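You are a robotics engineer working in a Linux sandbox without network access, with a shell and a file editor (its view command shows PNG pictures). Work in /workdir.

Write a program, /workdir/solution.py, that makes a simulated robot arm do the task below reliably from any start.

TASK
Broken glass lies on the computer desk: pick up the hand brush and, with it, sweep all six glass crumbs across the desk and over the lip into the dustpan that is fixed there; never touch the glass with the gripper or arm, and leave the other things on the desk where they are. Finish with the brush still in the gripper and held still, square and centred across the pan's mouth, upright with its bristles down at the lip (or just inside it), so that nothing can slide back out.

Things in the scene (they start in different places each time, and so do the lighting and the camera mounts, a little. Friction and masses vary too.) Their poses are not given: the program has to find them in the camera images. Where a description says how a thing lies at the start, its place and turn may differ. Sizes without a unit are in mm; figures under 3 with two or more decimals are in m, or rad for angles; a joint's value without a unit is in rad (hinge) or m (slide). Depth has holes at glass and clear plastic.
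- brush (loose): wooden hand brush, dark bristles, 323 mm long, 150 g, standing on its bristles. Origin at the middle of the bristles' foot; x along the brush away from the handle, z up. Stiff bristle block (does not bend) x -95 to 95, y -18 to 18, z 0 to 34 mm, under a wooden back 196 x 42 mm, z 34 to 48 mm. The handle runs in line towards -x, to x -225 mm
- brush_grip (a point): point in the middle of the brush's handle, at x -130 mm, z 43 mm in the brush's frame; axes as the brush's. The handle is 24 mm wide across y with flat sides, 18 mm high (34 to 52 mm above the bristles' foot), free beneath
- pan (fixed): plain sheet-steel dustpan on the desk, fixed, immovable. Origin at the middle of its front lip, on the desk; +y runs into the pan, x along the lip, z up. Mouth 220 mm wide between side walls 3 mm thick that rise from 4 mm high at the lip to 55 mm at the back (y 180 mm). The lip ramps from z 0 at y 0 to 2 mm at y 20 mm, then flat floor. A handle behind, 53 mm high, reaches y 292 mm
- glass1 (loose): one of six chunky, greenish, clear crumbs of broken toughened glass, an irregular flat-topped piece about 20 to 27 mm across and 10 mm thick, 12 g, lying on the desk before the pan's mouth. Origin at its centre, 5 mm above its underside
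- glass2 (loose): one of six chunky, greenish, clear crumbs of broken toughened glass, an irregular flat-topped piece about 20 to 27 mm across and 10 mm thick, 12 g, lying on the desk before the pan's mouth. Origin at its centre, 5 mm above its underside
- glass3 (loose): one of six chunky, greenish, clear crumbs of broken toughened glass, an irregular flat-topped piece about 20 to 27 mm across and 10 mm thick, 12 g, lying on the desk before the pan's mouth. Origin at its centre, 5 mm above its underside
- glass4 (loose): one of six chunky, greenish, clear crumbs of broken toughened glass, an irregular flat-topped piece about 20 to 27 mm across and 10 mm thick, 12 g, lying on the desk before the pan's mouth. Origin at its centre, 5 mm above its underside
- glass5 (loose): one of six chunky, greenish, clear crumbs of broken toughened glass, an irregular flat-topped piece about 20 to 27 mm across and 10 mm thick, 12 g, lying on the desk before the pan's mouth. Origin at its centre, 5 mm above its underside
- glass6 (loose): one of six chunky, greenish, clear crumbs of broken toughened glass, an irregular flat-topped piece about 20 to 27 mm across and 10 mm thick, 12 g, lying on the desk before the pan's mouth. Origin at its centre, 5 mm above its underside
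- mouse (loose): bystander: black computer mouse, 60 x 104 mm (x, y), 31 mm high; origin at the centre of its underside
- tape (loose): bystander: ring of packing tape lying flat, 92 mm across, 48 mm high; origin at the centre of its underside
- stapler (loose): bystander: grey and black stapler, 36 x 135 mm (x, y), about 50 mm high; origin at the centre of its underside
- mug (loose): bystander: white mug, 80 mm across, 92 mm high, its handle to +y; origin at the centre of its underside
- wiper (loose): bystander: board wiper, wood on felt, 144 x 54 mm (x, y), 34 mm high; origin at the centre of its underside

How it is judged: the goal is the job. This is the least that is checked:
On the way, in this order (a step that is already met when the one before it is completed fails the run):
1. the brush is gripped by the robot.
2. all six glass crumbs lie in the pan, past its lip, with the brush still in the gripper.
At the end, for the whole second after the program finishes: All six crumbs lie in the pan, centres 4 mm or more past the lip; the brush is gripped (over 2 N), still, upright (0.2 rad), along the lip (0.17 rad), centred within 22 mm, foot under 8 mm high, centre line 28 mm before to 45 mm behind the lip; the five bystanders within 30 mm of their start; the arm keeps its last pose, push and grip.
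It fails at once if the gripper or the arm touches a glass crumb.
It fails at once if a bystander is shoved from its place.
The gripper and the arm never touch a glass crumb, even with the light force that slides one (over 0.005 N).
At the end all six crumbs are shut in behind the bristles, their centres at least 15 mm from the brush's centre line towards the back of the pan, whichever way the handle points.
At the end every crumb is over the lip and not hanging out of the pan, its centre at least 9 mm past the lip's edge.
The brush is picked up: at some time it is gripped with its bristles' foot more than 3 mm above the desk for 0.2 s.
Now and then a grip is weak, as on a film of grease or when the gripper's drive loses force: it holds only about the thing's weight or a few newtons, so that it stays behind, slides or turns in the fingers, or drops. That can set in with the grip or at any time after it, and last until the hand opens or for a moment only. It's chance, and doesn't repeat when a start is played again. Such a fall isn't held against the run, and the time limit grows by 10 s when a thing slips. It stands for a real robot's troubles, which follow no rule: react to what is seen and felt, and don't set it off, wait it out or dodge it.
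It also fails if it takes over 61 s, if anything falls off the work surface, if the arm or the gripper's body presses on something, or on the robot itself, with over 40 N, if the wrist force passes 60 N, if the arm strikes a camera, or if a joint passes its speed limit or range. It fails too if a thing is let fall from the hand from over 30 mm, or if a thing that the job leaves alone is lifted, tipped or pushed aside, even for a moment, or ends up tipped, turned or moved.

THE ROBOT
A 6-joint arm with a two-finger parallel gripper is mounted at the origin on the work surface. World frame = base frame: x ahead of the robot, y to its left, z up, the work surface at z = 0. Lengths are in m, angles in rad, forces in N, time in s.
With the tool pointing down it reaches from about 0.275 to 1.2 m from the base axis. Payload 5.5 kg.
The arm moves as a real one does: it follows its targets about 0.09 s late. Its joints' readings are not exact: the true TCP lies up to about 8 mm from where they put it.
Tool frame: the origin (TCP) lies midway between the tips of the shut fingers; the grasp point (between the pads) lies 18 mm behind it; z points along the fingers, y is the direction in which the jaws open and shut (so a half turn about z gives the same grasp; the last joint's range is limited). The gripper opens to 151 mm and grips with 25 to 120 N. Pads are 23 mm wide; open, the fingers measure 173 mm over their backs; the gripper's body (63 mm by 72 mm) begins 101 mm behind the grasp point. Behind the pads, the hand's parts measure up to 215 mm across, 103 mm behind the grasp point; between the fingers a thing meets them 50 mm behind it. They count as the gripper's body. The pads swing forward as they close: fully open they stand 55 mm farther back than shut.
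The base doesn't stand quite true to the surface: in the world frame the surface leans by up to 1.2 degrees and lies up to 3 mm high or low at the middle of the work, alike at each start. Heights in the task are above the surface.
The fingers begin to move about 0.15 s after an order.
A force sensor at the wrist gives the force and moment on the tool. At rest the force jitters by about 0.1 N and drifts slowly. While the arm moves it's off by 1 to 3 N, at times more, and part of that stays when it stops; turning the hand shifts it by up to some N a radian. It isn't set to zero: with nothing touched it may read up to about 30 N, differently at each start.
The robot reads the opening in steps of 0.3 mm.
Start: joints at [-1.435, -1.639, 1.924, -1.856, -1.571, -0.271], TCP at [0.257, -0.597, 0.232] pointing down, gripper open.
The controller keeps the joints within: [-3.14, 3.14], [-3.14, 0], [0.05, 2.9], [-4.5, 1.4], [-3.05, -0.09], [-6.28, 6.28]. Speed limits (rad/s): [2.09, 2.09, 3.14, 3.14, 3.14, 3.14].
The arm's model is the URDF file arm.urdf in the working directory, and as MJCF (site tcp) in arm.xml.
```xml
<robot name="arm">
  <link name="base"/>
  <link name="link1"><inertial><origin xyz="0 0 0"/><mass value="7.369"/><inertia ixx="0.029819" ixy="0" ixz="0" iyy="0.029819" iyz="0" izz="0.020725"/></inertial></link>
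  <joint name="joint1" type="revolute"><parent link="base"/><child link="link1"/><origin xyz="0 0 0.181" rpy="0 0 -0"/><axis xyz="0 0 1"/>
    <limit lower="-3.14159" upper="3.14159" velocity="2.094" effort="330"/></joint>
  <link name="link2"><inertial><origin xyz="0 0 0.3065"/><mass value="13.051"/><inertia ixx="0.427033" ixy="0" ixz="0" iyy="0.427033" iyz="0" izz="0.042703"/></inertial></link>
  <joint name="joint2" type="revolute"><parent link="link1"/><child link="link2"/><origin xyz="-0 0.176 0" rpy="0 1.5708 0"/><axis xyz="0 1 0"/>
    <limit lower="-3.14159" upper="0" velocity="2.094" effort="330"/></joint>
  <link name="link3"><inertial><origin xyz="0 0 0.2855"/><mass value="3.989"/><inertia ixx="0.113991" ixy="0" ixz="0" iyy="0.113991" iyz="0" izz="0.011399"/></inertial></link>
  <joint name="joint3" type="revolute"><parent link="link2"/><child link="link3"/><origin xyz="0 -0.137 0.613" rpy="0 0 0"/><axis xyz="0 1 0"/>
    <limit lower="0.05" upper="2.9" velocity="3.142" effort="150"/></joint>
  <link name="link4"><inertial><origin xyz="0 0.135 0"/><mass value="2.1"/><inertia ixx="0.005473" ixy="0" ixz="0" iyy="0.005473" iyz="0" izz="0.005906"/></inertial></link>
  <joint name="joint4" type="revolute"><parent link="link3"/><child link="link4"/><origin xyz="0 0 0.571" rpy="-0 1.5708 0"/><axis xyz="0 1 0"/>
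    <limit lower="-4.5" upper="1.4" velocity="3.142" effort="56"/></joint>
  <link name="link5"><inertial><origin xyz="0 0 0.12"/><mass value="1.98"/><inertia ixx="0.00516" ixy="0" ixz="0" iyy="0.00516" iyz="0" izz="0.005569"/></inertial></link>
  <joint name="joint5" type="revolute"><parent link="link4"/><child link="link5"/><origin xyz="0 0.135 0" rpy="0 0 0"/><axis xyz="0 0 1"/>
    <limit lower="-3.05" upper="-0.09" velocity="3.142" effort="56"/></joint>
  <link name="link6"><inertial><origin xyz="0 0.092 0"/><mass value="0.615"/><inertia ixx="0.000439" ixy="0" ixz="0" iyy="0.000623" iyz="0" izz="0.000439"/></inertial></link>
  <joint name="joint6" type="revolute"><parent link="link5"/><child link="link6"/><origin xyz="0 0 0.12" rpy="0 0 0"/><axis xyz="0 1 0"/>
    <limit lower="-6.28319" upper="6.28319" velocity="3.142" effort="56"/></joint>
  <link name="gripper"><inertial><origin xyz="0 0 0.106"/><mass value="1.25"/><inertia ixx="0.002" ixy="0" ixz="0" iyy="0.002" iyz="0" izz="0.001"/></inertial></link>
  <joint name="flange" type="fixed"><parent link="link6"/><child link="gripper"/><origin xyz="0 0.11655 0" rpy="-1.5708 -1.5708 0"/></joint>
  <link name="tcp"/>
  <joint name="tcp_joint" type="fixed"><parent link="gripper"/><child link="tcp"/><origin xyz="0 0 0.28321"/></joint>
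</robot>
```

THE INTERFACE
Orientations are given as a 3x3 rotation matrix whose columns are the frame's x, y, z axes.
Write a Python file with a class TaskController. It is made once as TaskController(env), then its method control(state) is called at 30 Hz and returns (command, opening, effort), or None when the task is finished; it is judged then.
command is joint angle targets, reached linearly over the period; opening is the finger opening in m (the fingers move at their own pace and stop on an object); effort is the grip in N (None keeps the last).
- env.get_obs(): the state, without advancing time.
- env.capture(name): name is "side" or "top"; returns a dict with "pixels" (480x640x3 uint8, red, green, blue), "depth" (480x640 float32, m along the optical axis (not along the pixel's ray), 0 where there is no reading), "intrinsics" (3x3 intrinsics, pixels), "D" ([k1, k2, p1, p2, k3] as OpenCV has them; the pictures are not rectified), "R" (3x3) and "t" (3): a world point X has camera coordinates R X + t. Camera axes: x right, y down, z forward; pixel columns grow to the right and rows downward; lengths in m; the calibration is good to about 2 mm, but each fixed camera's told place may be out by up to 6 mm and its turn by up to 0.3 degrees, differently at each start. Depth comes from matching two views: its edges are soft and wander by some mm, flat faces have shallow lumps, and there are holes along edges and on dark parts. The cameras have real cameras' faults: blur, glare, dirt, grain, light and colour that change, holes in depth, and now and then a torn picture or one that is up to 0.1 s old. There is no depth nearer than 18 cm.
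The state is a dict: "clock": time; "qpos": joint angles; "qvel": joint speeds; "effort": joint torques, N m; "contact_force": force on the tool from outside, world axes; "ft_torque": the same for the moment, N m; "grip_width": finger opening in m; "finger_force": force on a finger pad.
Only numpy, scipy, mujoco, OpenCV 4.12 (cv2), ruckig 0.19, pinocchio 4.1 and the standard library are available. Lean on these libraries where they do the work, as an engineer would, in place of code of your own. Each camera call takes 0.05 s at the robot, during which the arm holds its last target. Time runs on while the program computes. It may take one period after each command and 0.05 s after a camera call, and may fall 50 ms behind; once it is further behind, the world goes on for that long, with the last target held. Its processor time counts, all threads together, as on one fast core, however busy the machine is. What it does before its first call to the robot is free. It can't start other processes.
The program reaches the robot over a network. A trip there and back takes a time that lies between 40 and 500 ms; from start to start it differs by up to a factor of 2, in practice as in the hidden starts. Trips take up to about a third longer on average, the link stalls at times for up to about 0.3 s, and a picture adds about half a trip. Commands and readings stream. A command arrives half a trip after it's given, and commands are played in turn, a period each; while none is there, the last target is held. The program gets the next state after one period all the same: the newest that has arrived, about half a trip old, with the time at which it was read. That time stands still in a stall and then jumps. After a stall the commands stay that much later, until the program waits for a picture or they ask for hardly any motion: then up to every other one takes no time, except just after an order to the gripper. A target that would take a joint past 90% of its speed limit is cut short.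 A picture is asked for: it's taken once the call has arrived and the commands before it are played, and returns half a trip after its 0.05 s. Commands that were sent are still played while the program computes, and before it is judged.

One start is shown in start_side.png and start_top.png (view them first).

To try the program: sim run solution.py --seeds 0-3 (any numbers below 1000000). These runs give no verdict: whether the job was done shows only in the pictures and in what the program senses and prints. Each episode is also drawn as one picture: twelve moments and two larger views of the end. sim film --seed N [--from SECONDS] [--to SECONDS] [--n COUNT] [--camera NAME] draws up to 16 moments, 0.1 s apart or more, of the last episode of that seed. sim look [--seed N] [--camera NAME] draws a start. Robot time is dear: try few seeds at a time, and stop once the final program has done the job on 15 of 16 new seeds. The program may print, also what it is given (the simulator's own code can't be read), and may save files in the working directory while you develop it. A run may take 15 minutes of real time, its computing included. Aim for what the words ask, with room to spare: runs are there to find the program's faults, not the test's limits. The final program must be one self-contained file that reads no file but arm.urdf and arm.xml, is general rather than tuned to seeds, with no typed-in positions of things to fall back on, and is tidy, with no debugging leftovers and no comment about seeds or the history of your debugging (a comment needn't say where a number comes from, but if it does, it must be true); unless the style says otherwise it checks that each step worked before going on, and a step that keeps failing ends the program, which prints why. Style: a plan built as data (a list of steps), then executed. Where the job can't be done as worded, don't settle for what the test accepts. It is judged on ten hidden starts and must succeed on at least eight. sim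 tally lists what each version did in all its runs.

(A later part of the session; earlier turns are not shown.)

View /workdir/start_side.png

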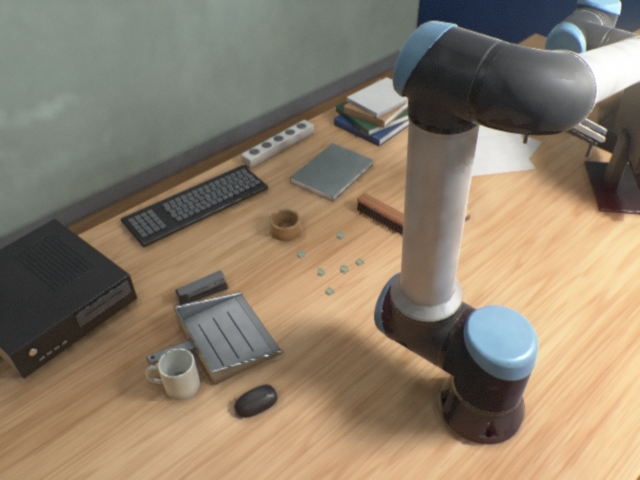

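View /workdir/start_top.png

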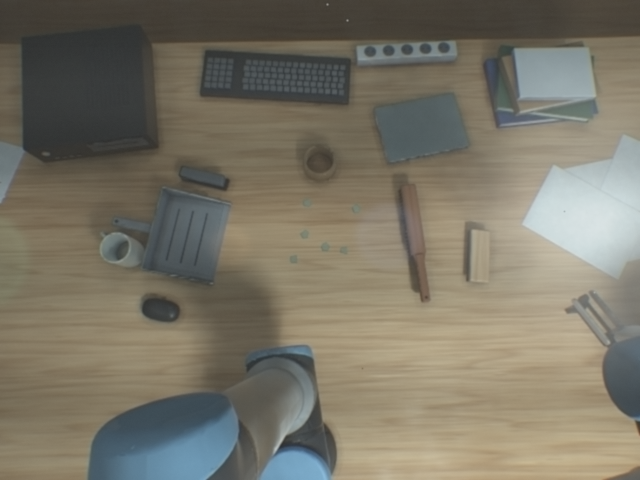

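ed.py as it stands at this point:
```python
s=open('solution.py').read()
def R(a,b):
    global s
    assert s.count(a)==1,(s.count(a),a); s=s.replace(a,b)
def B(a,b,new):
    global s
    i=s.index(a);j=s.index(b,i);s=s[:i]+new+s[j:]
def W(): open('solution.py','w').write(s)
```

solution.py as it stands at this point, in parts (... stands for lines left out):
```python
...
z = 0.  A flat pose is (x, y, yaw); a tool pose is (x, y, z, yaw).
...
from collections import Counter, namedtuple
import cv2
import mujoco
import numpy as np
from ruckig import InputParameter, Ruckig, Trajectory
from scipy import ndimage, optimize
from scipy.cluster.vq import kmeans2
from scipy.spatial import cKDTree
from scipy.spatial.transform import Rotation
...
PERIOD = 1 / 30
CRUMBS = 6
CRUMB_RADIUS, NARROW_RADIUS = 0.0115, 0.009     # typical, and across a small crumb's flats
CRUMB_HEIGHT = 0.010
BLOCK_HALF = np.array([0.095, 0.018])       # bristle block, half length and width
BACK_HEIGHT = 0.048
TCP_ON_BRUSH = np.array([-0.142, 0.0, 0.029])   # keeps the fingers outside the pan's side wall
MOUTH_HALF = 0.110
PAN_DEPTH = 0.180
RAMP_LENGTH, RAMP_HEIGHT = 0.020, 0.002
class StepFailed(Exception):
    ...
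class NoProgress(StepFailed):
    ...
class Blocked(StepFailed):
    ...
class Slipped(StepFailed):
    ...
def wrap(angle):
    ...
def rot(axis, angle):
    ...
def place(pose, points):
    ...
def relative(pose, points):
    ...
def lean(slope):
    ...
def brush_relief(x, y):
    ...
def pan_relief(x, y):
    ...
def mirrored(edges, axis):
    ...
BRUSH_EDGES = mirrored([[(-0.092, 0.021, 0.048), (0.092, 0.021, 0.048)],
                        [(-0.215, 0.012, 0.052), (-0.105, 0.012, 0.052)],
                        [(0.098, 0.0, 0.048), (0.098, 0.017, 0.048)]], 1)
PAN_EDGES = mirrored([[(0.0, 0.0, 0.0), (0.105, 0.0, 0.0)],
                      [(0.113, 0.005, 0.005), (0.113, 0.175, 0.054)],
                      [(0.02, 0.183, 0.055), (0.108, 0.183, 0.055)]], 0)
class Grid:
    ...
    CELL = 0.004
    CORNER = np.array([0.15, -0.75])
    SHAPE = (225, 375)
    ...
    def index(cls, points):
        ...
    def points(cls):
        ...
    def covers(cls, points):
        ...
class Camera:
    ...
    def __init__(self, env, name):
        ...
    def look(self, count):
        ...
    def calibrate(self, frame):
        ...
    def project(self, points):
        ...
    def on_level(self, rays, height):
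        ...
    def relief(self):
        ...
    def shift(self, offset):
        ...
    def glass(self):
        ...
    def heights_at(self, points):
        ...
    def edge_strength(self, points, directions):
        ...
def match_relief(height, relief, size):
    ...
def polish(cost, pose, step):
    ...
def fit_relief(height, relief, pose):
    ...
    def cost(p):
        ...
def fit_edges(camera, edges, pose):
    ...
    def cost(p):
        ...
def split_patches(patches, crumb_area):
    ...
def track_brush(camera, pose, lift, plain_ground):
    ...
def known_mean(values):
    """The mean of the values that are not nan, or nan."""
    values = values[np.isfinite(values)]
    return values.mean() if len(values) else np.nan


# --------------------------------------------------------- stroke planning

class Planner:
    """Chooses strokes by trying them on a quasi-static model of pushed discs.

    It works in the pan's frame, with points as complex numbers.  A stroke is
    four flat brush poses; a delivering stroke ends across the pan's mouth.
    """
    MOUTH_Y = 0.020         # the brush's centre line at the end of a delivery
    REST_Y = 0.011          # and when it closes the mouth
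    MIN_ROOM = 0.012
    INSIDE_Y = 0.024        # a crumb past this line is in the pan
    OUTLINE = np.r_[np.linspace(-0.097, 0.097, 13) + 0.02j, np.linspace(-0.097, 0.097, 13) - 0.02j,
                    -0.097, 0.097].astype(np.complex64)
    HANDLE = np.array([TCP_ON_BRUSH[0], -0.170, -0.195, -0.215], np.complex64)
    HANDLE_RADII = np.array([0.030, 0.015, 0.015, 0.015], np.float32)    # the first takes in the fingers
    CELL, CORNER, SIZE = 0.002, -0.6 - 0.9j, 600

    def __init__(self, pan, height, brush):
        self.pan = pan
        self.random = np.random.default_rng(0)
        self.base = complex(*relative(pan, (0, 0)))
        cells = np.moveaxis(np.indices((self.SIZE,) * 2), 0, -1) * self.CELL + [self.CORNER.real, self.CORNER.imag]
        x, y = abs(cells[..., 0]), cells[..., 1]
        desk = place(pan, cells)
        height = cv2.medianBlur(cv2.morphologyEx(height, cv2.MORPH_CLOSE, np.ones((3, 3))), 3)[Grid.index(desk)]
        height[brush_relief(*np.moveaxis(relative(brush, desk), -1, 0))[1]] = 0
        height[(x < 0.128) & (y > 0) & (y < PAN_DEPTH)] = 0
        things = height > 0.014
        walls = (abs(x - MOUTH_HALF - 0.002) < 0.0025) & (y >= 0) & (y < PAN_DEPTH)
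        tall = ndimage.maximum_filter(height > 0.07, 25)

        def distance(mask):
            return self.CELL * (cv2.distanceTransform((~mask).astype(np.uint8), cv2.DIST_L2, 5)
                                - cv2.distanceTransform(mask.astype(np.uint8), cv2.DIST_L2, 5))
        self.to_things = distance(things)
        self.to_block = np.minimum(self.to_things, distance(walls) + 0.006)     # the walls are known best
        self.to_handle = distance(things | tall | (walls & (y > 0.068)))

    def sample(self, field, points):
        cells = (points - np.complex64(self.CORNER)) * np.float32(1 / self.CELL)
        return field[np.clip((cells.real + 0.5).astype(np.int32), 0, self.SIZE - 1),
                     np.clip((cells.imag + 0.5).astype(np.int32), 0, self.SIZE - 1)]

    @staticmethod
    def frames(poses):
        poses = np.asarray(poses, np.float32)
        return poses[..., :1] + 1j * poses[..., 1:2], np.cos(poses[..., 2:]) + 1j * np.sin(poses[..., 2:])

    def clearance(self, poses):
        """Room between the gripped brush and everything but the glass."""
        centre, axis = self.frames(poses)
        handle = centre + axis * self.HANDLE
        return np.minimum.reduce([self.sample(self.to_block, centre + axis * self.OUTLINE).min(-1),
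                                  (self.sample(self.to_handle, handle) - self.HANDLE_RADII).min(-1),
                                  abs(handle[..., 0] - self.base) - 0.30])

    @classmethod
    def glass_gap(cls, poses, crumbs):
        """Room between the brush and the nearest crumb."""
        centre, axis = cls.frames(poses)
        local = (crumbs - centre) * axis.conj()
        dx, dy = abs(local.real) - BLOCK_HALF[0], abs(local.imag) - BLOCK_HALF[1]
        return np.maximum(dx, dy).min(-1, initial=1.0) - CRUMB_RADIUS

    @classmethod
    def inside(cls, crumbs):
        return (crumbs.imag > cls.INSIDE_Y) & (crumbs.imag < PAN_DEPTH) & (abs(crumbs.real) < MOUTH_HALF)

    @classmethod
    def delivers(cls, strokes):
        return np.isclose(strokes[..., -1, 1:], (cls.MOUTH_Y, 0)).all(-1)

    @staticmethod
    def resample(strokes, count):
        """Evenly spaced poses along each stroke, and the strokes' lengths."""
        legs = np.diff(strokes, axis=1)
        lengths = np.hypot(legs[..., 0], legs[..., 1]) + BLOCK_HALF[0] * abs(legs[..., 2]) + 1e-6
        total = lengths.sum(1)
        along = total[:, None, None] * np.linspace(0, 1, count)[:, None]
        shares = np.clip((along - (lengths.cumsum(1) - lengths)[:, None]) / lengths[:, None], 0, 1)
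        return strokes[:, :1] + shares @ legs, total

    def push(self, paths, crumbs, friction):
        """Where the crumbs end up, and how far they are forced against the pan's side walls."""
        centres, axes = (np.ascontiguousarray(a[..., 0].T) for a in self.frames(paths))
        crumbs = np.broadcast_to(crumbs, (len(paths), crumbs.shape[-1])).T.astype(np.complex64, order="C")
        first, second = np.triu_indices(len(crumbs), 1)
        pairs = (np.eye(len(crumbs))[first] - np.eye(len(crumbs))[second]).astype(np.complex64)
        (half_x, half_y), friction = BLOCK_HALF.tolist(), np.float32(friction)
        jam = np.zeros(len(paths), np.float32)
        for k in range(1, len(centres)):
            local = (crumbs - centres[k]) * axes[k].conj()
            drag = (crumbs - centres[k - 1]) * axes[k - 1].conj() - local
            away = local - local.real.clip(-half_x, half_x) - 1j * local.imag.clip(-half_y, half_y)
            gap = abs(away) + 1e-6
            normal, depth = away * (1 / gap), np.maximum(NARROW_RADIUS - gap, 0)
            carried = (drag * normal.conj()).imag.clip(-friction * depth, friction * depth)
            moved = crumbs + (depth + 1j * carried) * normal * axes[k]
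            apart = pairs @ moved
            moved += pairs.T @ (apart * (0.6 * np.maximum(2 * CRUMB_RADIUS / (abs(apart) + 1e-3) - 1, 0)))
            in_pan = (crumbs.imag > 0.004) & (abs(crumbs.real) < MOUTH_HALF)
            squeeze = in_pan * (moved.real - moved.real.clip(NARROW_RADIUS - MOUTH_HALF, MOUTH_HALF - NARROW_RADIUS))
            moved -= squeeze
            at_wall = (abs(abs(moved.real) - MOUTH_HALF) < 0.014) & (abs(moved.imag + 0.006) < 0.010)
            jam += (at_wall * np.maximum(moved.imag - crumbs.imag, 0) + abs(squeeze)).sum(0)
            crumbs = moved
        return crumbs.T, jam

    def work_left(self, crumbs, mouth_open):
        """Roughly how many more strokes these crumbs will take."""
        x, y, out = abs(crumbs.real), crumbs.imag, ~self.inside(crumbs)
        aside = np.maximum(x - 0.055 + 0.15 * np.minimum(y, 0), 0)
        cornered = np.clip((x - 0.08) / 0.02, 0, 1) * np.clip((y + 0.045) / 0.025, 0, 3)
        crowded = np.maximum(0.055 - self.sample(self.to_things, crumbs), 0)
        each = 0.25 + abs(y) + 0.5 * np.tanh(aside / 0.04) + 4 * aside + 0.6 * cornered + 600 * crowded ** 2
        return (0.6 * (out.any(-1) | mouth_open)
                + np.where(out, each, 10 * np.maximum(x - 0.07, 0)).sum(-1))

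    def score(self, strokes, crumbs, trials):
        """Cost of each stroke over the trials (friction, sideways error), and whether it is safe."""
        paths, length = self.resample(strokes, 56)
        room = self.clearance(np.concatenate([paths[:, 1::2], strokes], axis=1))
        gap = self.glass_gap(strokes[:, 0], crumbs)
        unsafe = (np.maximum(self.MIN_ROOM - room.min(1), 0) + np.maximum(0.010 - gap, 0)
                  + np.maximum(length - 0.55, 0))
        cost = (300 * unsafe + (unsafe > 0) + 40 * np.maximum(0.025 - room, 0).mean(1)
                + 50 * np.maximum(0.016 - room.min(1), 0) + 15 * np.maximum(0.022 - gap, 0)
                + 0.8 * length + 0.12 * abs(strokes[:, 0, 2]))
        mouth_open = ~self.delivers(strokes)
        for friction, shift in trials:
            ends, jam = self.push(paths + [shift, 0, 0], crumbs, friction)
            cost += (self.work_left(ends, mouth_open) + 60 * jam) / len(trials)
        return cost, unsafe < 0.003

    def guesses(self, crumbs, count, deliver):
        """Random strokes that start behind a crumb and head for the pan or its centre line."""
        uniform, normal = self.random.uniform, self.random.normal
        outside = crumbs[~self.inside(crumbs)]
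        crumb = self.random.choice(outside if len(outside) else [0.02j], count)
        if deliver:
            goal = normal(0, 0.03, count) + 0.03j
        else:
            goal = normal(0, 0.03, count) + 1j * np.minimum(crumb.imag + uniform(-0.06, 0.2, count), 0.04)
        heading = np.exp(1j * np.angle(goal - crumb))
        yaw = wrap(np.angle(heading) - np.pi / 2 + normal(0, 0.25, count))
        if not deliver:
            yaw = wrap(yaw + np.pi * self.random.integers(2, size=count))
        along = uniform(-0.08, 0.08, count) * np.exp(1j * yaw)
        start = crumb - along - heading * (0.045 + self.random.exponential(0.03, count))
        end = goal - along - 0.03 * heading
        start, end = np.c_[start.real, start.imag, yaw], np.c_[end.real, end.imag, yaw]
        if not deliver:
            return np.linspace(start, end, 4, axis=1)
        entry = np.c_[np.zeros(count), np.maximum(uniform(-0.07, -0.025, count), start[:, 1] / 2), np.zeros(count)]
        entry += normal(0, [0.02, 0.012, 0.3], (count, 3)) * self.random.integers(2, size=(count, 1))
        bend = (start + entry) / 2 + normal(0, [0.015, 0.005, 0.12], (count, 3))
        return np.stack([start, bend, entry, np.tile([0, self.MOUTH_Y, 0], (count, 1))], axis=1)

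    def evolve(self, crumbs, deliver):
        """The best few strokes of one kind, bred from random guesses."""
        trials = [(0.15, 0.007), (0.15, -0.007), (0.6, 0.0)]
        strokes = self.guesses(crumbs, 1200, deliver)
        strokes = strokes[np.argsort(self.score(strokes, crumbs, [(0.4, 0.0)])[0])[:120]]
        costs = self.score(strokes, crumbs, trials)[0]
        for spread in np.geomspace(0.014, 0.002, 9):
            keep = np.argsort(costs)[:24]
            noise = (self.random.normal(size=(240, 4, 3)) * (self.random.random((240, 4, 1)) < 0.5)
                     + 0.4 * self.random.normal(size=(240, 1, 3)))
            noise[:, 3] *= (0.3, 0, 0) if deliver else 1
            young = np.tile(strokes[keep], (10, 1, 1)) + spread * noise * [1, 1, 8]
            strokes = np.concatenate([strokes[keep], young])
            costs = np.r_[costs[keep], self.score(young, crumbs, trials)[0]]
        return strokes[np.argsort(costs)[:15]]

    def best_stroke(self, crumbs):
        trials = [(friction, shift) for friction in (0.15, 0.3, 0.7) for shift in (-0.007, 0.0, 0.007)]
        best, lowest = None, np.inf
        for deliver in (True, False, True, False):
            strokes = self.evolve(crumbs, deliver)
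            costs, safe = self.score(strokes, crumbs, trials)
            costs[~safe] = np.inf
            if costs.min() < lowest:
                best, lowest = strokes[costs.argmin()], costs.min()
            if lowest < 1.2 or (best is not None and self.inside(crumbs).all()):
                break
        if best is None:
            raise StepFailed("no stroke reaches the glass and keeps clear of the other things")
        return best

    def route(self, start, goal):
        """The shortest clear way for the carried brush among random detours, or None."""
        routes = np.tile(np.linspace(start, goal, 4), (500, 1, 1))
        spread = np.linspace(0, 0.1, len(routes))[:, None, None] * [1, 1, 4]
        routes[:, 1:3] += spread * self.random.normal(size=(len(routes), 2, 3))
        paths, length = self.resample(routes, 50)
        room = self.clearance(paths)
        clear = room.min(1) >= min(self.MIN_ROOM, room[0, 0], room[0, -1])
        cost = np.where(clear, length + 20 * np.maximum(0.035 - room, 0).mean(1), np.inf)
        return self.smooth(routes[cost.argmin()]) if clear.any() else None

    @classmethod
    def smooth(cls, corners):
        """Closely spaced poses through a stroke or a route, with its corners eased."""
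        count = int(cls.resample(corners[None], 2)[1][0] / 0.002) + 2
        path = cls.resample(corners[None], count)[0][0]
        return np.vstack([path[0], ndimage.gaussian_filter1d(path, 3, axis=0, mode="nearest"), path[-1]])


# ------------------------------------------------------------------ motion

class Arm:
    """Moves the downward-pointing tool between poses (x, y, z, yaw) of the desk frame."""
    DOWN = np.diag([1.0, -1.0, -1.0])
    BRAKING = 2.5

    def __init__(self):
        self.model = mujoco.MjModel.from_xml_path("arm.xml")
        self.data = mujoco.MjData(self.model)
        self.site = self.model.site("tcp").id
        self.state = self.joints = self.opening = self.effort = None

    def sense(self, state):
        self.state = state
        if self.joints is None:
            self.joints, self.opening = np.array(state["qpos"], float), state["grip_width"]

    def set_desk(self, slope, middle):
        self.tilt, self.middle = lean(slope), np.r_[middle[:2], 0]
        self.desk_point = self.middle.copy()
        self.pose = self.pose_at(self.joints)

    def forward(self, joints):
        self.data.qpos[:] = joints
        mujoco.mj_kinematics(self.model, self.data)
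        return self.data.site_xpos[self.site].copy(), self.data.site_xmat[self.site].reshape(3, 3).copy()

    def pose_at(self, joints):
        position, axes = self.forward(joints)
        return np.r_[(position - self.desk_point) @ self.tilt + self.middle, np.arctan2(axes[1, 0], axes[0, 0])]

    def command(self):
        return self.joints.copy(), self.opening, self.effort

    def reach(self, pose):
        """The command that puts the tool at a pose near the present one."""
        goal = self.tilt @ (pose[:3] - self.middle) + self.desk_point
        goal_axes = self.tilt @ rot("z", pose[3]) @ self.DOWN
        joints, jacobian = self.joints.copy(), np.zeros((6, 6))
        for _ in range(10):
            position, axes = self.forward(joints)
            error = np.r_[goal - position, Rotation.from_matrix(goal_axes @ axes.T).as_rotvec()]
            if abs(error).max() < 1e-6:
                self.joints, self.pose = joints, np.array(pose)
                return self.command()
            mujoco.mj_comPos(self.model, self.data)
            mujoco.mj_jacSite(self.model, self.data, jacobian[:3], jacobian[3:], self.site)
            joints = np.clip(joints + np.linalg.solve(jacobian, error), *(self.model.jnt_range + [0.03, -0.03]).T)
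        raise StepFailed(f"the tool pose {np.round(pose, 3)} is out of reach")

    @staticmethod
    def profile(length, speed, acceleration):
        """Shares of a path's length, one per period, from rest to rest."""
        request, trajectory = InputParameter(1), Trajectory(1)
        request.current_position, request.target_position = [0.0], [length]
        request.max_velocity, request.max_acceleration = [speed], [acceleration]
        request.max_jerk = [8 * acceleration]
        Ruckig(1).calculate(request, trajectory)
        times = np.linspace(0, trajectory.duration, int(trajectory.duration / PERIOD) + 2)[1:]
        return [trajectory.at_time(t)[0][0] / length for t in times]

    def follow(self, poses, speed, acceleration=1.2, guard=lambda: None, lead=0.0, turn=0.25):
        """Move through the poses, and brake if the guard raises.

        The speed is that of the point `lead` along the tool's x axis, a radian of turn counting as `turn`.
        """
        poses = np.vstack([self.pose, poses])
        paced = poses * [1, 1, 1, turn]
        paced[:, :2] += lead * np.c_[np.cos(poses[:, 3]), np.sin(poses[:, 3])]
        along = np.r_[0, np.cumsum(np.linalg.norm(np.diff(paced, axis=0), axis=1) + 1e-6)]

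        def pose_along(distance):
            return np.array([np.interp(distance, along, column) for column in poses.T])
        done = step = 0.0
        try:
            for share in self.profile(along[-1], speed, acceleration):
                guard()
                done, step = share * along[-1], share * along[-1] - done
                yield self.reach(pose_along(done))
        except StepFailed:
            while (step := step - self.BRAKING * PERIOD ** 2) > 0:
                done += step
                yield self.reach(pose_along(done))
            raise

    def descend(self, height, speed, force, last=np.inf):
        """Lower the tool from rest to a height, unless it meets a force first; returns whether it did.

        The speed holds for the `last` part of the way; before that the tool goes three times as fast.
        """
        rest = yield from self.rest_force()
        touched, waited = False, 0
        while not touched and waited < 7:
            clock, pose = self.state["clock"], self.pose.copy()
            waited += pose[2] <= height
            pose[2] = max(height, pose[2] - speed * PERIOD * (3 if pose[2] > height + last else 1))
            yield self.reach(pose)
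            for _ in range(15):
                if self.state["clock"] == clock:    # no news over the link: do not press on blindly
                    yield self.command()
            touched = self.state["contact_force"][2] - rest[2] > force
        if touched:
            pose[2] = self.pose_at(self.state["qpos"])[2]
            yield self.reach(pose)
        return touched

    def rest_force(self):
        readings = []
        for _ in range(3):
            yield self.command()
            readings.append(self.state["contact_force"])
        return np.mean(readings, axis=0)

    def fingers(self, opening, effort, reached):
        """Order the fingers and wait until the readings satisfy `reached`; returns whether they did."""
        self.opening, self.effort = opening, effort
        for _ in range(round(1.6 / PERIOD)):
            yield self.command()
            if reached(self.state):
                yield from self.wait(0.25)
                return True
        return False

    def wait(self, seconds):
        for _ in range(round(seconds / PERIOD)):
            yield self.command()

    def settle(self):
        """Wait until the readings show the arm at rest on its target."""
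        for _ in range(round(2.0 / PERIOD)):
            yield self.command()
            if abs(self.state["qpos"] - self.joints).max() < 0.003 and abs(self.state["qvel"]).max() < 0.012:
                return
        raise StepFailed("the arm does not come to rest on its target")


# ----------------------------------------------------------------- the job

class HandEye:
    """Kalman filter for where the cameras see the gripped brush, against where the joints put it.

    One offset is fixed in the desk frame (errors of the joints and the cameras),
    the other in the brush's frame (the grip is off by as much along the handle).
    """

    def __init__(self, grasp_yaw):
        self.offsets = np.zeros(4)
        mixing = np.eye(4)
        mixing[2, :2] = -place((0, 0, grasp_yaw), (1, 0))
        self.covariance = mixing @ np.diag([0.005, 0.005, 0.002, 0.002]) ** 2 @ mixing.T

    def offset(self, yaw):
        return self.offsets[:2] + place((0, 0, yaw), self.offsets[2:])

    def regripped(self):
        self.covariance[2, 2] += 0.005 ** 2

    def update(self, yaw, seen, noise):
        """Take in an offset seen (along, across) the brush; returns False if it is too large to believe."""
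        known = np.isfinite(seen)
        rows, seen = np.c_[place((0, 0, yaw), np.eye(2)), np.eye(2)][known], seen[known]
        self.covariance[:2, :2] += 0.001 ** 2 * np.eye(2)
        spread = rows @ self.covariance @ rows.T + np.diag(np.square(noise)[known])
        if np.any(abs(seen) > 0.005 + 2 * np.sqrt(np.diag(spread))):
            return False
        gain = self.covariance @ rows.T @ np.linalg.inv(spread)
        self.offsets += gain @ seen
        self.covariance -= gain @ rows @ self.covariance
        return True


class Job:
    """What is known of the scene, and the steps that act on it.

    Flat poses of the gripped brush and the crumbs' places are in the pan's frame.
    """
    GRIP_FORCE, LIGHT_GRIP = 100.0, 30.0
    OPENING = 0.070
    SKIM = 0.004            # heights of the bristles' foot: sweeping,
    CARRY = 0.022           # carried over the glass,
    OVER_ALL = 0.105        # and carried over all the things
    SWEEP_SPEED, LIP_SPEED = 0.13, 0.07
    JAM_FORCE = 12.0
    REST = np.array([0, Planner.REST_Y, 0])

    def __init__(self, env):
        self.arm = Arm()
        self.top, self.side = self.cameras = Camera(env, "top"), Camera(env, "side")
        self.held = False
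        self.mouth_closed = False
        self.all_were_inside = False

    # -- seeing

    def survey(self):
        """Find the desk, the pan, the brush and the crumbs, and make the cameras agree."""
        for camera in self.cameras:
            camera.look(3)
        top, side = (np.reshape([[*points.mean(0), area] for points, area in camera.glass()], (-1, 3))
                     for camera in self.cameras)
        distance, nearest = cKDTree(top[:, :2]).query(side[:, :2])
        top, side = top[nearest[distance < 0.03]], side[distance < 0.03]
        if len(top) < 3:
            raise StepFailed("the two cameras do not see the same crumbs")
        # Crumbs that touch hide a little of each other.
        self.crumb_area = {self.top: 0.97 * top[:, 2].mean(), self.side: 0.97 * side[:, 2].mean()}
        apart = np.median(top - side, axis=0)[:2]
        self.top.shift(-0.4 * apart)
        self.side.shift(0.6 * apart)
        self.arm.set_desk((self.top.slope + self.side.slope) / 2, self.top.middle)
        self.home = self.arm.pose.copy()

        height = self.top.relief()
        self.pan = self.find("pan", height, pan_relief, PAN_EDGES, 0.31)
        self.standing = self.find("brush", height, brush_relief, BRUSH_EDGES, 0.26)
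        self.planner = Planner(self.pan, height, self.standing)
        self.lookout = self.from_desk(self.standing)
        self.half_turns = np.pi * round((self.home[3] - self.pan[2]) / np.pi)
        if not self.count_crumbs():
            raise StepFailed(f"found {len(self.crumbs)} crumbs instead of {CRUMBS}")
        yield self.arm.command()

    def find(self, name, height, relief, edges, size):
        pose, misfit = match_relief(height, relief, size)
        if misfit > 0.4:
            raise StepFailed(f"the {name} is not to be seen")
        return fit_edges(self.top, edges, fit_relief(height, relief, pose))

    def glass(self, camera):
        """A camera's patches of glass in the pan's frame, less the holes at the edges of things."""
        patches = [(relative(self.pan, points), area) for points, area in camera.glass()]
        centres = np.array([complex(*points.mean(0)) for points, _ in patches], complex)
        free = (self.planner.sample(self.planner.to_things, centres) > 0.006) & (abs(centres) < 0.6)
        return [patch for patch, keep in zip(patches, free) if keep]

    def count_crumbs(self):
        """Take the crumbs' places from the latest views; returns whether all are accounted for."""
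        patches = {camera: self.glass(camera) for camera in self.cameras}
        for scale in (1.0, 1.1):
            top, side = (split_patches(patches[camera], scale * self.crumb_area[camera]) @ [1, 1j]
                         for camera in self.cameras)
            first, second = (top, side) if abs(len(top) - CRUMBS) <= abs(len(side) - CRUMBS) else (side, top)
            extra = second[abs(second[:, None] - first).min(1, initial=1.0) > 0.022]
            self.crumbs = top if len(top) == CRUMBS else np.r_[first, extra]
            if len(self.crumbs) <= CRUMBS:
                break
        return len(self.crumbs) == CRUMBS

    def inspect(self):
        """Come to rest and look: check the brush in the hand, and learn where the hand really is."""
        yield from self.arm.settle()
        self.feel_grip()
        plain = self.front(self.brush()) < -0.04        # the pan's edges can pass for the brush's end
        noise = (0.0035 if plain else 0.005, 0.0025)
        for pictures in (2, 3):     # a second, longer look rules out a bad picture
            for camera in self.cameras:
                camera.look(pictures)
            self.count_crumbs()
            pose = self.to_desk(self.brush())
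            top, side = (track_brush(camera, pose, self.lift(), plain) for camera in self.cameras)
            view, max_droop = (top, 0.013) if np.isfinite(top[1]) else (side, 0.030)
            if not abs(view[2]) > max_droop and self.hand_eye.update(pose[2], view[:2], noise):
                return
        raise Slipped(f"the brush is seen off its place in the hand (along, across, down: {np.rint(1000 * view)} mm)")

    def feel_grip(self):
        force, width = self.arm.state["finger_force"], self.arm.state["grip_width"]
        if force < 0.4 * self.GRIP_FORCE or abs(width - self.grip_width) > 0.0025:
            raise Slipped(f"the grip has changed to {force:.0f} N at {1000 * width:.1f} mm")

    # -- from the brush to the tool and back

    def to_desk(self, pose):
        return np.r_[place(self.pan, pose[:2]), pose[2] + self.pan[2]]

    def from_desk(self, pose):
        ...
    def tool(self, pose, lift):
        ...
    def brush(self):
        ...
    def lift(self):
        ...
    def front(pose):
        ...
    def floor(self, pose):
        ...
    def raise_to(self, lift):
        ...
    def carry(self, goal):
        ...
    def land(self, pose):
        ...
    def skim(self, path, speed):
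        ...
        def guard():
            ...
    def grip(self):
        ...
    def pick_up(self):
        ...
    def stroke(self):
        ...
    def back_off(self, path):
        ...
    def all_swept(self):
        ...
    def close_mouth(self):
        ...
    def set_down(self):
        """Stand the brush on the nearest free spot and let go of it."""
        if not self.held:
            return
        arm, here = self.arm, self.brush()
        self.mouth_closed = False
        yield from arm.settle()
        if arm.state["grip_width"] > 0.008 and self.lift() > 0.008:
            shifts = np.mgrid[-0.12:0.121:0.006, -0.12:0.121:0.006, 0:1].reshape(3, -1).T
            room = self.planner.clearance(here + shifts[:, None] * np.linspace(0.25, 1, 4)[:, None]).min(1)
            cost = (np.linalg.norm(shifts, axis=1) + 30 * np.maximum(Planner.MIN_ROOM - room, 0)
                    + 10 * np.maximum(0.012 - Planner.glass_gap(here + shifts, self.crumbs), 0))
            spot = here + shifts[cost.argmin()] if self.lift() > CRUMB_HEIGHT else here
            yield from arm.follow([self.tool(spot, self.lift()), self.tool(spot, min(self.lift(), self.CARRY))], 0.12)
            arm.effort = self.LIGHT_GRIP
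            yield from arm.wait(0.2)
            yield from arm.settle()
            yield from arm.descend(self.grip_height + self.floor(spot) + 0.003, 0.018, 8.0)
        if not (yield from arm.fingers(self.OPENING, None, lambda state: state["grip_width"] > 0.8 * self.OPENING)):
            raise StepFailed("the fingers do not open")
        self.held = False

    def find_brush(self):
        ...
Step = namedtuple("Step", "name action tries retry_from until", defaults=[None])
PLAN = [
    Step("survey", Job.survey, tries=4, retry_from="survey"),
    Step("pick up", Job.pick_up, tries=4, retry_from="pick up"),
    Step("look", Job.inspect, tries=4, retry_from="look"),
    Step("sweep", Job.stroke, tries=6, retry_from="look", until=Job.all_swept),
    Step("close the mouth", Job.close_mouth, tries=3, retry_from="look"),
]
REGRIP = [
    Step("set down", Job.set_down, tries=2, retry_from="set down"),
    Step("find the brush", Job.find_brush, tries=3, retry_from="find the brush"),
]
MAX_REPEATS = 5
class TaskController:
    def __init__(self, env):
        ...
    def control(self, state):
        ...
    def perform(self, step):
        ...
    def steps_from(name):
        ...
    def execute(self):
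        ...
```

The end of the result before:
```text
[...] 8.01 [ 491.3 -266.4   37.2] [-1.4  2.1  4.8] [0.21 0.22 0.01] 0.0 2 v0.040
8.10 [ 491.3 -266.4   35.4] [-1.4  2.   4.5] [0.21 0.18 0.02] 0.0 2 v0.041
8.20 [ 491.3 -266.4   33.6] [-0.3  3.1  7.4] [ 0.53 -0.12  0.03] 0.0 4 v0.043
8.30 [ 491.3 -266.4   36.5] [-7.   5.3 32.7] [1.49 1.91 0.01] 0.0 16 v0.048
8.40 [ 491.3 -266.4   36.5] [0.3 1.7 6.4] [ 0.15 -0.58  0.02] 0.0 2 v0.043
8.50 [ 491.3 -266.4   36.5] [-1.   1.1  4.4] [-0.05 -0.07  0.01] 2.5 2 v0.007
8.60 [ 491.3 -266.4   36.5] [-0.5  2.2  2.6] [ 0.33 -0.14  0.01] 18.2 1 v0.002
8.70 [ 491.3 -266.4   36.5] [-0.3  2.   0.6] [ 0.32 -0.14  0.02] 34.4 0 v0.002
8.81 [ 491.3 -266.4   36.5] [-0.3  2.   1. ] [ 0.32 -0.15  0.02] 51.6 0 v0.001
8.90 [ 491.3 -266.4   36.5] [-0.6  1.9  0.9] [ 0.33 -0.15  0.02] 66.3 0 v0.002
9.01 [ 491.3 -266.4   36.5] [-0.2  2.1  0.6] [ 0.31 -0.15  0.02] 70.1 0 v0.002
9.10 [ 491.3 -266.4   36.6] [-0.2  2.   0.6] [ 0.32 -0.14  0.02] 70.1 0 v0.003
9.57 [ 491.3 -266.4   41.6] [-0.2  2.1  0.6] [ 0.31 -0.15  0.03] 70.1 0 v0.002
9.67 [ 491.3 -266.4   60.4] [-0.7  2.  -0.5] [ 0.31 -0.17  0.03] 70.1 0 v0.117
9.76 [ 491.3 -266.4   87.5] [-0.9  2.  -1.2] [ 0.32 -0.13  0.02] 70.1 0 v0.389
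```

```bash
cd /workdir; python - <<'E'
from ed import *
R('if arm.state["grip_width"] > 0.008 and self.lift() > 0.008:','if self.between_pads() and self.lift() > 0.008:')
R("            yield from arm.descend(self.grip_height + self.floor(spot) + 0.003, 0.018, 8.0)\n","            if self.between_pads():\n                yield from arm.descend(self.grip_height + self.floor(spot) + 0.003, 0.015, 3.0)\n")
R('"""Stand the brush on the nearest free spot and let go of it."""','"""Stand the brush on the nearest free spot, unless it has fallen already, and open the fingers."""')
R("    # -- from the brush to the tool",'''    def between_pads(self):
        return self.arm.state["finger_force"] > 1.0 and self.arm.state["grip_width"] > 0.016

    # -- from the brush to the tool''')
W()
E
cat solution.py dbg.py inj.py > dev.py; (sim run dev.py --seeds 20; sim run dev.py --seeds 23) | cut -c1-170; awk 'length>120{print FILENAME": "FNR}' solution.py; sed -n '/^class HandEye/,$p' solution.py
```

```text
seed 20: ran (22.34 s, 0.96 s of it while the program computed)
  peaks (forces smoothed over 0.04 s; joint_speed as a share of its limit): {'wrist_N': 10.94, 'joint_speed': 0.31}
  printed:
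     5.2 B [  78 -389   22] z22.0 [-0.5 -2.   2.8] [ nan -0.3  8.1] e [ 0.5 -1.4 -0.1 -0.2] n 6 0 [6.2 6.2] x -51 125 ymin -240
     stroke [[82, -318, 12], [22, -197, 18], [5, -61, -1], [-3, 20, 0]] room 16 exp 6
    6.6 s, sweep: the grip has changed to 28 N at 22.5 mm
     9.9 B [  78 -326   13] z22.0 [-6.2  0.5  2.2] [ nan -2.   9.2] e [ 0.3 -1.1 -4.4 -0.3] n 6 0 [6.2 6.2] x -51 125 ymin -240
     stroke [[117, -305, 22], [22, -196, 20], [4, -79, -4], [-2, 20, 0]] room 18 exp 6
     11.5 B [ 119 -304   22] z22.0 [ 5.1 -0.   3.9] [ nan -3.3 10.4] e [ 0.6 -0.8 -2.5 -0.4] n 6 0 [6.2 6.2] x -51 125 ymin -240
     16.0 B [  5 -67  -4] z4.0 [3.6 2.2 3.1] [ nan  1.9 13.6] e [ 2.3 -0.2 -3.  -0. ] n 6 0 [2.  6.1] x -74 84 ymin -41
     18.8 B [-1 11  0] z6.0 [-4.8 -0.   6.1] [nan 1.5 8.5] e [ 2.  -0.1 -3.5 -0.1] n 6 6 [1.2 6.3] x -80 80 ymin 46
     20.3 B [ 0 11  0] z4.4 [-2.6  0.   4.8] [ nan -0.1  7.6] e [ 1.8 -0.  -3.7 -0.2] n 6 6 [1.2 6.3] x -80 80 ymin 46
    Done: all crumbs are in the pan and the brush closes its mouth.
    KEY k547_85 grip 104
seed 20 drawn, picture: /workdir/pics/film_38_20.png
1 run
seed 23: ran (21.32 s, 0.54 s of it while the program computed)
  peaks (forces smoothed over 0.04 s; joint_speed as a share of its limit): {'wrist_N': 10.64, 'joint_speed': 0.34}
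  printed:
     5.0 B [  86 -423    4] z22.0 e [0. 0. 0. 0.] n 6 0 [6.2 6.2] x -40 114 ymin -303
    5.0 s, look: the grip has changed to 0 N at 27.1 mm
     8.2 B [  86 -421    4] z22.0 [-0.2  2.   4.1] [nan 3.9 2.9] e [ 0.1  1.4 -0.1  0.2] n 6 0 [6.2 6.2] x -40 114 ymin -303
     stroke [[55, -358, 0], [29, -195, 4], [0, -35, 2], [-1, 20, 0]] room 18 exp 6
     9.8 B [  55 -358    0] z22.0 [ 0.4 -0.2  4.7] [ nan -1.7  6.6] e [0.1 1.3 0.1 0.2] n 6 0 [6.2 6.2] x -40 114 ymin -303
     14.6 B [  5 -64   2] z4.0 [-1.2  2.2  4.1] [ nan -3.1 12. ] e [ 0.   2.1 -0.2  0.3] n 6 0 [0.3 5.6] x -62 76 ymin -43
     17.4 B [-1 12  0] z6.0 [-3.   2.   2.3] [ nan -2.8  3.9] e [ 0.1  2.8 -0.7  0.3] n 6 6 [0.  5.9] x -66 73 ymin 44
     19.3 B [ 0 12  0] z2.9 [-2.7  2.   2. ] [nan nan nan] e [ 0.1  3.5 -1.   0.3] n 6 6 [0.  6.3] x -66 73 ymin 44
    Done: all crumbs are in the pan and the brush closes its mouth.
    KEY k572_186 grip 104
seed 23 drawn, picture: /workdir/pics/film_39_23.png
1 run
class HandEye:
    """Kalman filter for where the cameras see the gripped brush, against where the joints put it.

    One offset is fixed in the desk frame (errors of the joints and the cameras),
    the other in the brush's frame (the grip is off by as much along the handle).
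    """

    def __init__(self, grasp_yaw):
        self.offsets = np.zeros(4)
        mixing = np.eye(4)
        mixing[2, :2] = -place((0, 0, grasp_yaw), (1, 0))
        self.covariance = mixing @ np.diag([0.005, 0.005, 0.002, 0.002]) ** 2 @ mixing.T

    def offset(self, yaw):
        return self.offsets[:2] + place((0, 0, yaw), self.offsets[2:])

    def regripped(self):
        self.covariance[2, 2] += 0.005 ** 2

    def update(self, yaw, seen, noise):
        """Take in an offset seen (along, across) the brush; returns False if it is too large to believe."""
        known = np.isfinite(seen)
        rows, seen = np.c_[place((0, 0, yaw), np.eye(2)), np.eye(2)][known], seen[known]
        self.covariance[:2, :2] += 0.001 ** 2 * np.eye(2)
        spread = rows @ self.covariance @ rows.T + np.diag(np.square(noise)[known])
        if np.any(abs(seen) > 0.005 + 2 * np.sqrt(np.diag(spread))):
            return False
        gain = self.covariance @ rows.T @ np.linalg.inv(spread)
        self.offsets += gain @ seen
        self.covariance -= gain @ rows @ self.covariance
        return True


class Job:
    """What is known of the scene, and the steps that act on it.

    Flat poses of the gripped brush and the crumbs' places are in the pan's frame.
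    """
    GRIP_FORCE, LIGHT_GRIP = 100.0, 30.0
    OPENING = 0.070
    SKIM = 0.004            # heights of the bristles' foot: sweeping,
    CARRY = 0.022           # carried over the glass,
    OVER_ALL = 0.105        # and carried over all the things
    SWEEP_SPEED, LIP_SPEED = 0.13, 0.07
    JAM_FORCE = 12.0
    REST = np.array([0, Planner.REST_Y, 0])

    def __init__(self, env):
        self.arm = Arm()
        self.top, self.side = self.cameras = Camera(env, "top"), Camera(env, "side")
        self.held = False
        self.mouth_closed = False
        self.all_were_inside = False

    # -- seeing

    def survey(self):
        """Find the desk, the pan, the brush and the crumbs, and make the cameras agree."""
        for camera in self.cameras:
            camera.look(3)
        top, side = (np.reshape([[*points.mean(0), area] for points, area in camera.glass()], (-1, 3))
                     for camera in self.cameras)
        distance, nearest = cKDTree(top[:, :2]).query(side[:, :2])
        top, side = top[nearest[distance < 0.03]], side[distance < 0.03]
        if len(top) < 3:
            raise StepFailed("the two cameras do not see the same crumbs")
        # Crumbs that touch hide a little of each other.
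        self.crumb_area = {self.top: 0.97 * top[:, 2].mean(), self.side: 0.97 * side[:, 2].mean()}
        apart = np.median(top - side, axis=0)[:2]
        self.top.shift(-0.4 * apart)
        self.side.shift(0.6 * apart)
        self.arm.set_desk((self.top.slope + self.side.slope) / 2, self.top.middle)
        self.home = self.arm.pose.copy()

        height = self.top.relief()
        self.pan = self.find("pan", height, pan_relief, PAN_EDGES, 0.31)
        self.standing = self.find("brush", height, brush_relief, BRUSH_EDGES, 0.26)
        self.planner = Planner(self.pan, height, self.standing)
        self.lookout = self.from_desk(self.standing)
        self.half_turns = np.pi * round((self.home[3] - self.pan[2]) / np.pi)
        if not self.count_crumbs():
            raise StepFailed(f"found {len(self.crumbs)} crumbs instead of {CRUMBS}")
        yield self.arm.command()

    def find(self, name, height, relief, edges, size):
        pose, misfit = match_relief(height, relief, size)
        if misfit > 0.4:
            raise StepFailed(f"the {name} is not to be seen")
        return fit_edges(self.top, edges, fit_relief(height, relief, pose))

    def glass(self, camera):
        """A camera's patches of glass in the pan's frame, less the holes at the edges of things."""
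        patches = [(relative(self.pan, points), area) for points, area in camera.glass()]
        centres = np.array([complex(*points.mean(0)) for points, _ in patches], complex)
        free = (self.planner.sample(self.planner.to_things, centres) > 0.006) & (abs(centres) < 0.6)
        return [patch for patch, keep in zip(patches, free) if keep]

    def count_crumbs(self):
        """Take the crumbs' places from the latest views; returns whether all are accounted for."""
        patches = {camera: self.glass(camera) for camera in self.cameras}
        for scale in (1.0, 1.1):
            top, side = (split_patches(patches[camera], scale * self.crumb_area[camera]) @ [1, 1j]
                         for camera in self.cameras)
            first, second = (top, side) if abs(len(top) - CRUMBS) <= abs(len(side) - CRUMBS) else (side, top)
            extra = second[abs(second[:, None] - first).min(1, initial=1.0) > 0.022]
            self.crumbs = top if len(top) == CRUMBS else np.r_[first, extra]
            if len(self.crumbs) <= CRUMBS:
                break
        return len(self.crumbs) == CRUMBS

    def inspect(self):
        """Come to rest and look: check the brush in the hand, and learn where the hand really is."""
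        yield from self.arm.settle()
        self.feel_grip()
        plain = self.front(self.brush()) < -0.04        # the pan's edges can pass for the brush's end
        noise = (0.0035 if plain else 0.005, 0.0025)
        for pictures in (2, 3):     # a second, longer look rules out a bad picture
            for camera in self.cameras:
                camera.look(pictures)
            self.count_crumbs()
            pose = self.to_desk(self.brush())
            top, side = (track_brush(camera, pose, self.lift(), plain) for camera in self.cameras)
            view, max_droop = (top, 0.013) if np.isfinite(top[1]) else (side, 0.030)
            if not abs(view[2]) > max_droop and self.hand_eye.update(pose[2], view[:2], noise):
                return
        raise Slipped(f"the brush is seen off its place in the hand (along, across, down: {np.rint(1000 * view)} mm)")

    def feel_grip(self):
        force, width = self.arm.state["finger_force"], self.arm.state["grip_width"]
        if force < 0.4 * self.GRIP_FORCE or abs(width - self.grip_width) > 0.0025:
            raise Slipped(f"the grip has changed to {force:.0f} N at {1000 * width:.1f} mm")

    def between_pads(self):
        return self.arm.state["finger_force"] > 1.0 and self.arm.state["grip_width"] > 0.016

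    # -- from the brush to the tool and back

    def to_desk(self, pose):
        return np.r_[place(self.pan, pose[:2]), pose[2] + self.pan[2]]

    def from_desk(self, pose):
        return np.r_[relative(self.pan, pose[:2]), wrap(pose[2] - self.pan[2])]

    def tool(self, pose, lift):
        pose = self.to_desk(pose)
        return np.r_[place(pose, TCP_ON_BRUSH[:2]) - self.hand_eye.offset(pose[2]),
                     lift + self.grip_height, pose[2] + self.half_turns]

    def brush(self):
        yaw = self.arm.pose[3] - self.half_turns
        origin = place(np.r_[self.arm.pose[:2] + self.hand_eye.offset(yaw), yaw], -TCP_ON_BRUSH[:2])
        return np.r_[relative(self.pan, origin), yaw - self.pan[2]]

    def lift(self):
        return self.arm.pose[2] - self.grip_height

    @staticmethod
    def front(pose):
        """How far the foremost bristles are past the line of the lip."""
        return pose[1] + BLOCK_HALF @ np.abs([np.sin(pose[2]), np.cos(pose[2])])

    def floor(self, pose):
        return RAMP_HEIGHT * np.clip((self.front(pose) + 0.004) / RAMP_LENGTH, 0, 1)

    # -- moving the brush

    def raise_to(self, lift):
        yield from self.arm.follow(self.tool(self.brush(), lift), 0.15, guard=self.feel_grip)

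    def carry(self, goal):
        """Carry the brush low around the things, or over them if there is no way around."""
        path, lift = self.planner.route(self.brush(), goal), self.CARRY
        if path is None:
            path, lift = np.linspace(self.brush(), goal, 40), self.OVER_ALL
            yield from self.raise_to(lift)
        yield from self.arm.follow([self.tool(pose, lift) for pose in path], 0.35, 1.0, self.feel_grip)
        yield from self.raise_to(self.CARRY)
        yield from self.inspect()

    def land(self, pose):
        """Lower the brush to sweeping height; a brush that has turned in the fingers touches too early."""
        above = self.tool(pose, self.lift())
        if np.linalg.norm(above - self.arm.pose) > 0.003:
            yield from self.arm.follow(above, 0.1, guard=self.feel_grip)
            yield from self.arm.settle()
        skim = self.floor(pose) + self.SKIM
        if (yield from self.arm.descend(self.grip_height + skim, 0.013, 4.0, last=0.007)):
            raise Slipped(f"the bristles touch down {1000 * self.lift():.0f} mm too early")

    def skim(self, path, speed):
        """Sweep along a path, yielding a little where the desk is higher and backing away from a jam."""
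        arm, trail = self.arm, []
        rest = yield from arm.rest_force()
        ceiling = arm.desk_point[2] + 0.0015

        def guard():
            self.feel_grip()
            trail.append(arm.pose.copy())
            force = arm.state["contact_force"] - rest
            if force[2] > 4.0:
                arm.desk_point[2] = min(arm.desk_point[2] + 0.0003, ceiling)
            if np.linalg.norm(force * [1, 1, 0.5]) > self.JAM_FORCE:
                raise Blocked("the brush is blocked")
        try:
            yield from arm.follow([self.tool(pose, self.floor(pose) + self.SKIM) for pose in path], speed, 0.5, guard,
                                  lead=-TCP_ON_BRUSH[0] * np.cos(self.half_turns), turn=0.12)
        except Blocked:
            yield from arm.follow(trail[:-16:-1], 0.15, 2.5)
            raise

    def grip(self):
        """Close the fingers on the handle of the standing brush, and lift it."""
        arm, lift = self.arm, self.lift()
        self.held = True
        yield from arm.fingers(0.0, self.GRIP_FORCE, lambda state: state["finger_force"] > 0.8 * self.GRIP_FORCE)
        self.grip_width = arm.state["grip_width"]
        self.grip_height = arm.pose_at(arm.state["qpos"])[2] - lift
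        if not 0.015 < self.grip_width < 0.026:     # the pads give by a few mm
            raise Slipped(f"the fingers closed to {1000 * self.grip_width:.1f} mm, which is not the handle's width")
        yield from self.raise_to(self.CARRY)

    # -- steps

    def pick_up(self):
        """Bring the open fingers round the handle, unless they are there already, and grip it."""
        if self.held:
            return
        if self.standing is not None:
            pose = self.from_desk(self.standing)
            self.hand_eye = HandEye(self.standing[2])
            self.grip_height = TCP_ON_BRUSH[2]
            self.arm.opening = self.OPENING
            yield from self.arm.follow(self.tool(pose, self.OVER_ALL), 0.5)
            yield from self.arm.follow(self.tool(pose, self.floor(pose)), 0.2)
            yield from self.arm.settle()
        yield from self.grip()

    def stroke(self):
        """Plan the best stroke for the crumbs as they lie, make it, and see what it did."""
        self.mouth_closed = False
        if self.lift() < self.CARRY - 0.002:
            yield from self.raise_to(self.CARRY)
            yield from self.inspect()
        if not self.count_crumbs():
            yield from self.carry(self.lookout)
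            if not self.count_crumbs() and Planner.inside(self.crumbs).all():
                raise StepFailed(f"counted {len(self.crumbs)} crumbs instead of {CRUMBS}")
        self.all_were_inside = Planner.inside(self.crumbs).all()
        path = Planner.smooth(self.planner.best_stroke(self.crumbs))
        yield from self.carry(path[0])
        yield from self.land(path[0])

        fronts = np.array([self.front(pose) for pose in path])
        pause = np.argmax(fronts > -0.045)
        if pause > 20 and fronts.max() > -0.02:
            yield from self.skim(path[:pause + 1], self.SWEEP_SPEED)
            yield from self.inspect()
            if self.count_crumbs() and self.planner.push(path[None, pause:], self.crumbs, 0.5)[1][0] > 0.008:
                yield from self.back_off(path[:pause])
                raise StepFailed("a crumb is heading for the end of a side wall")
        else:
            pause = 0
        yield from self.skim(path[pause:], self.LIP_SPEED if fronts.max() > -0.02 else self.SWEEP_SPEED)
        if Planner.delivers(path):
            yield from self.skim([self.REST], self.LIP_SPEED)
            self.mouth_closed = True
        else:
            yield from self.back_off(path)
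        yield from self.inspect()

    def back_off(self, path):
        """Retrace the last bit of a stroke and lift the brush, to come free of the glass."""
        yield from self.skim(path[:-16:-1], self.SWEEP_SPEED)
        yield from self.raise_to(self.CARRY)

    def all_swept(self):
        """Crumbs that the hand hides now count if they were seen in the pan before the last stroke."""
        counted = self.count_crumbs() or self.all_were_inside
        return self.mouth_closed and counted and Planner.inside(self.crumbs).all()

    def close_mouth(self):
        """Rest the bristles lightly on the lip, and check that the glass is shut in behind them."""
        yield from self.skim([self.REST], self.LIP_SPEED)
        yield from self.arm.settle()
        if not (yield from self.arm.descend(self.grip_height - 0.002, 0.004, 1.5)):
            raise Slipped("the bristles do not meet the lip")
        yield from self.inspect()
        yield from self.arm.wait(0.2)
        self.feel_grip()
        if not self.all_swept():
            raise StepFailed("not all crumbs are seen behind the bristles")

    def set_down(self):
        """Stand the brush on the nearest free spot, unless it has fallen already, and open the fingers."""
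        if not self.held:
            return
        arm, here = self.arm, self.brush()
        self.mouth_closed = False
        yield from arm.settle()
        if self.between_pads() and self.lift() > 0.008:
            shifts = np.mgrid[-0.12:0.121:0.006, -0.12:0.121:0.006, 0:1].reshape(3, -1).T
            room = self.planner.clearance(here + shifts[:, None] * np.linspace(0.25, 1, 4)[:, None]).min(1)
            cost = (np.linalg.norm(shifts, axis=1) + 30 * np.maximum(Planner.MIN_ROOM - room, 0)
                    + 10 * np.maximum(0.012 - Planner.glass_gap(here + shifts, self.crumbs), 0))
            spot = here + shifts[cost.argmin()] if self.lift() > CRUMB_HEIGHT else here
            yield from arm.follow([self.tool(spot, self.lift()), self.tool(spot, min(self.lift(), self.CARRY))], 0.12)
            arm.effort = self.LIGHT_GRIP
            yield from arm.wait(0.2)
            yield from arm.settle()
            if self.between_pads():
                yield from arm.descend(self.grip_height + self.floor(spot) + 0.003, 0.015, 3.0)
        if not (yield from arm.fingers(self.OPENING, None, lambda state: state["grip_width"] > 0.8 * self.OPENING)):
            raise StepFailed("the fingers do not open")
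        self.held = False

    def find_brush(self):
        """See whether the brush still stands between the fingers; if not, clear the view and search."""
        arm, pose = self.arm, self.brush()
        floor = self.floor(pose)
        if self.lift() < 1.5 * self.CARRY:
            self.top.look(3)
            if np.all(abs(track_brush(self.top, self.to_desk(pose), floor, False)) < (0.010, 0.010, 0.007)):
                self.standing, self.grip_height = None, TCP_ON_BRUSH[2]
                self.hand_eye.regripped()
                yield from arm.follow(self.tool(pose, floor), 0.1)
                yield from arm.settle()
                return
        yield from arm.follow(np.r_[arm.pose[:2], max(arm.pose[2], 0.12), arm.pose[3]], 0.3, 1.6)
        yield from arm.follow(self.home, 0.55, 1.6)
        yield from arm.settle()
        self.top.look(3)
        self.standing = self.find("brush", self.top.relief(), brush_relief, BRUSH_EDGES, 0.26)


# A step is repeated until its `until` holds.  A failure counts against its
# `tries` and sends the plan back to the step `retry_from`, after REGRIP if the
# brush has slipped.
Step = namedtuple("Step", "name action tries retry_from until", defaults=[None])

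PLAN = [
    Step("survey", Job.survey, tries=4, retry_from="survey"),
    Step("pick up", Job.pick_up, tries=4, retry_from="pick up"),
    Step("look", Job.inspect, tries=4, retry_from="look"),
    Step("sweep", Job.stroke, tries=6, retry_from="look", until=Job.all_swept),
    Step("close the mouth", Job.close_mouth, tries=3, retry_from="look"),
]
REGRIP = [
    Step("set down", Job.set_down, tries=2, retry_from="set down"),
    Step("find the brush", Job.find_brush, tries=3, retry_from="find the brush"),
]
MAX_REPEATS = 5


class TaskController:
    def __init__(self, env):
        self.job = Job(env)
        self.commands = self.execute()

    def control(self, state):
        self.job.arm.sense(state)
        return next(self.commands, None)

    def perform(self, step):
        if step.until is None:
            yield from step.action(self.job)
            return
        repeats = 0
        while not step.until(self.job):
            if (repeats := repeats + 1) > MAX_REPEATS:
                raise NoProgress(f"not done after {MAX_REPEATS} repeats")
            yield from step.action(self.job)

    @staticmethod
    def steps_from(name):
        steps = PLAN if any(step.name == name for step in PLAN) else REGRIP + PLAN[1:]
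        return steps[[step.name for step in steps].index(name):]

    def execute(self):
        queue, failures = list(PLAN), Counter()
        while queue:
            step = queue.pop(0)
            try:
                yield from self.perform(step)
            except StepFailed as reason:
                failures[step.name] += 1
                print(f"{self.job.arm.state['clock']:.1f} s, {step.name}: {reason}")
                if failures[step.name] >= step.tries or isinstance(reason, NoProgress):
                    print(f"Giving up: the step '{step.name}' keeps failing.")
                    return
                queue = self.steps_from(REGRIP[0].name if isinstance(reason, Slipped) else step.retry_from)
        print("Done: all crumbs are in the pan and the brush closes its mouth.")
```

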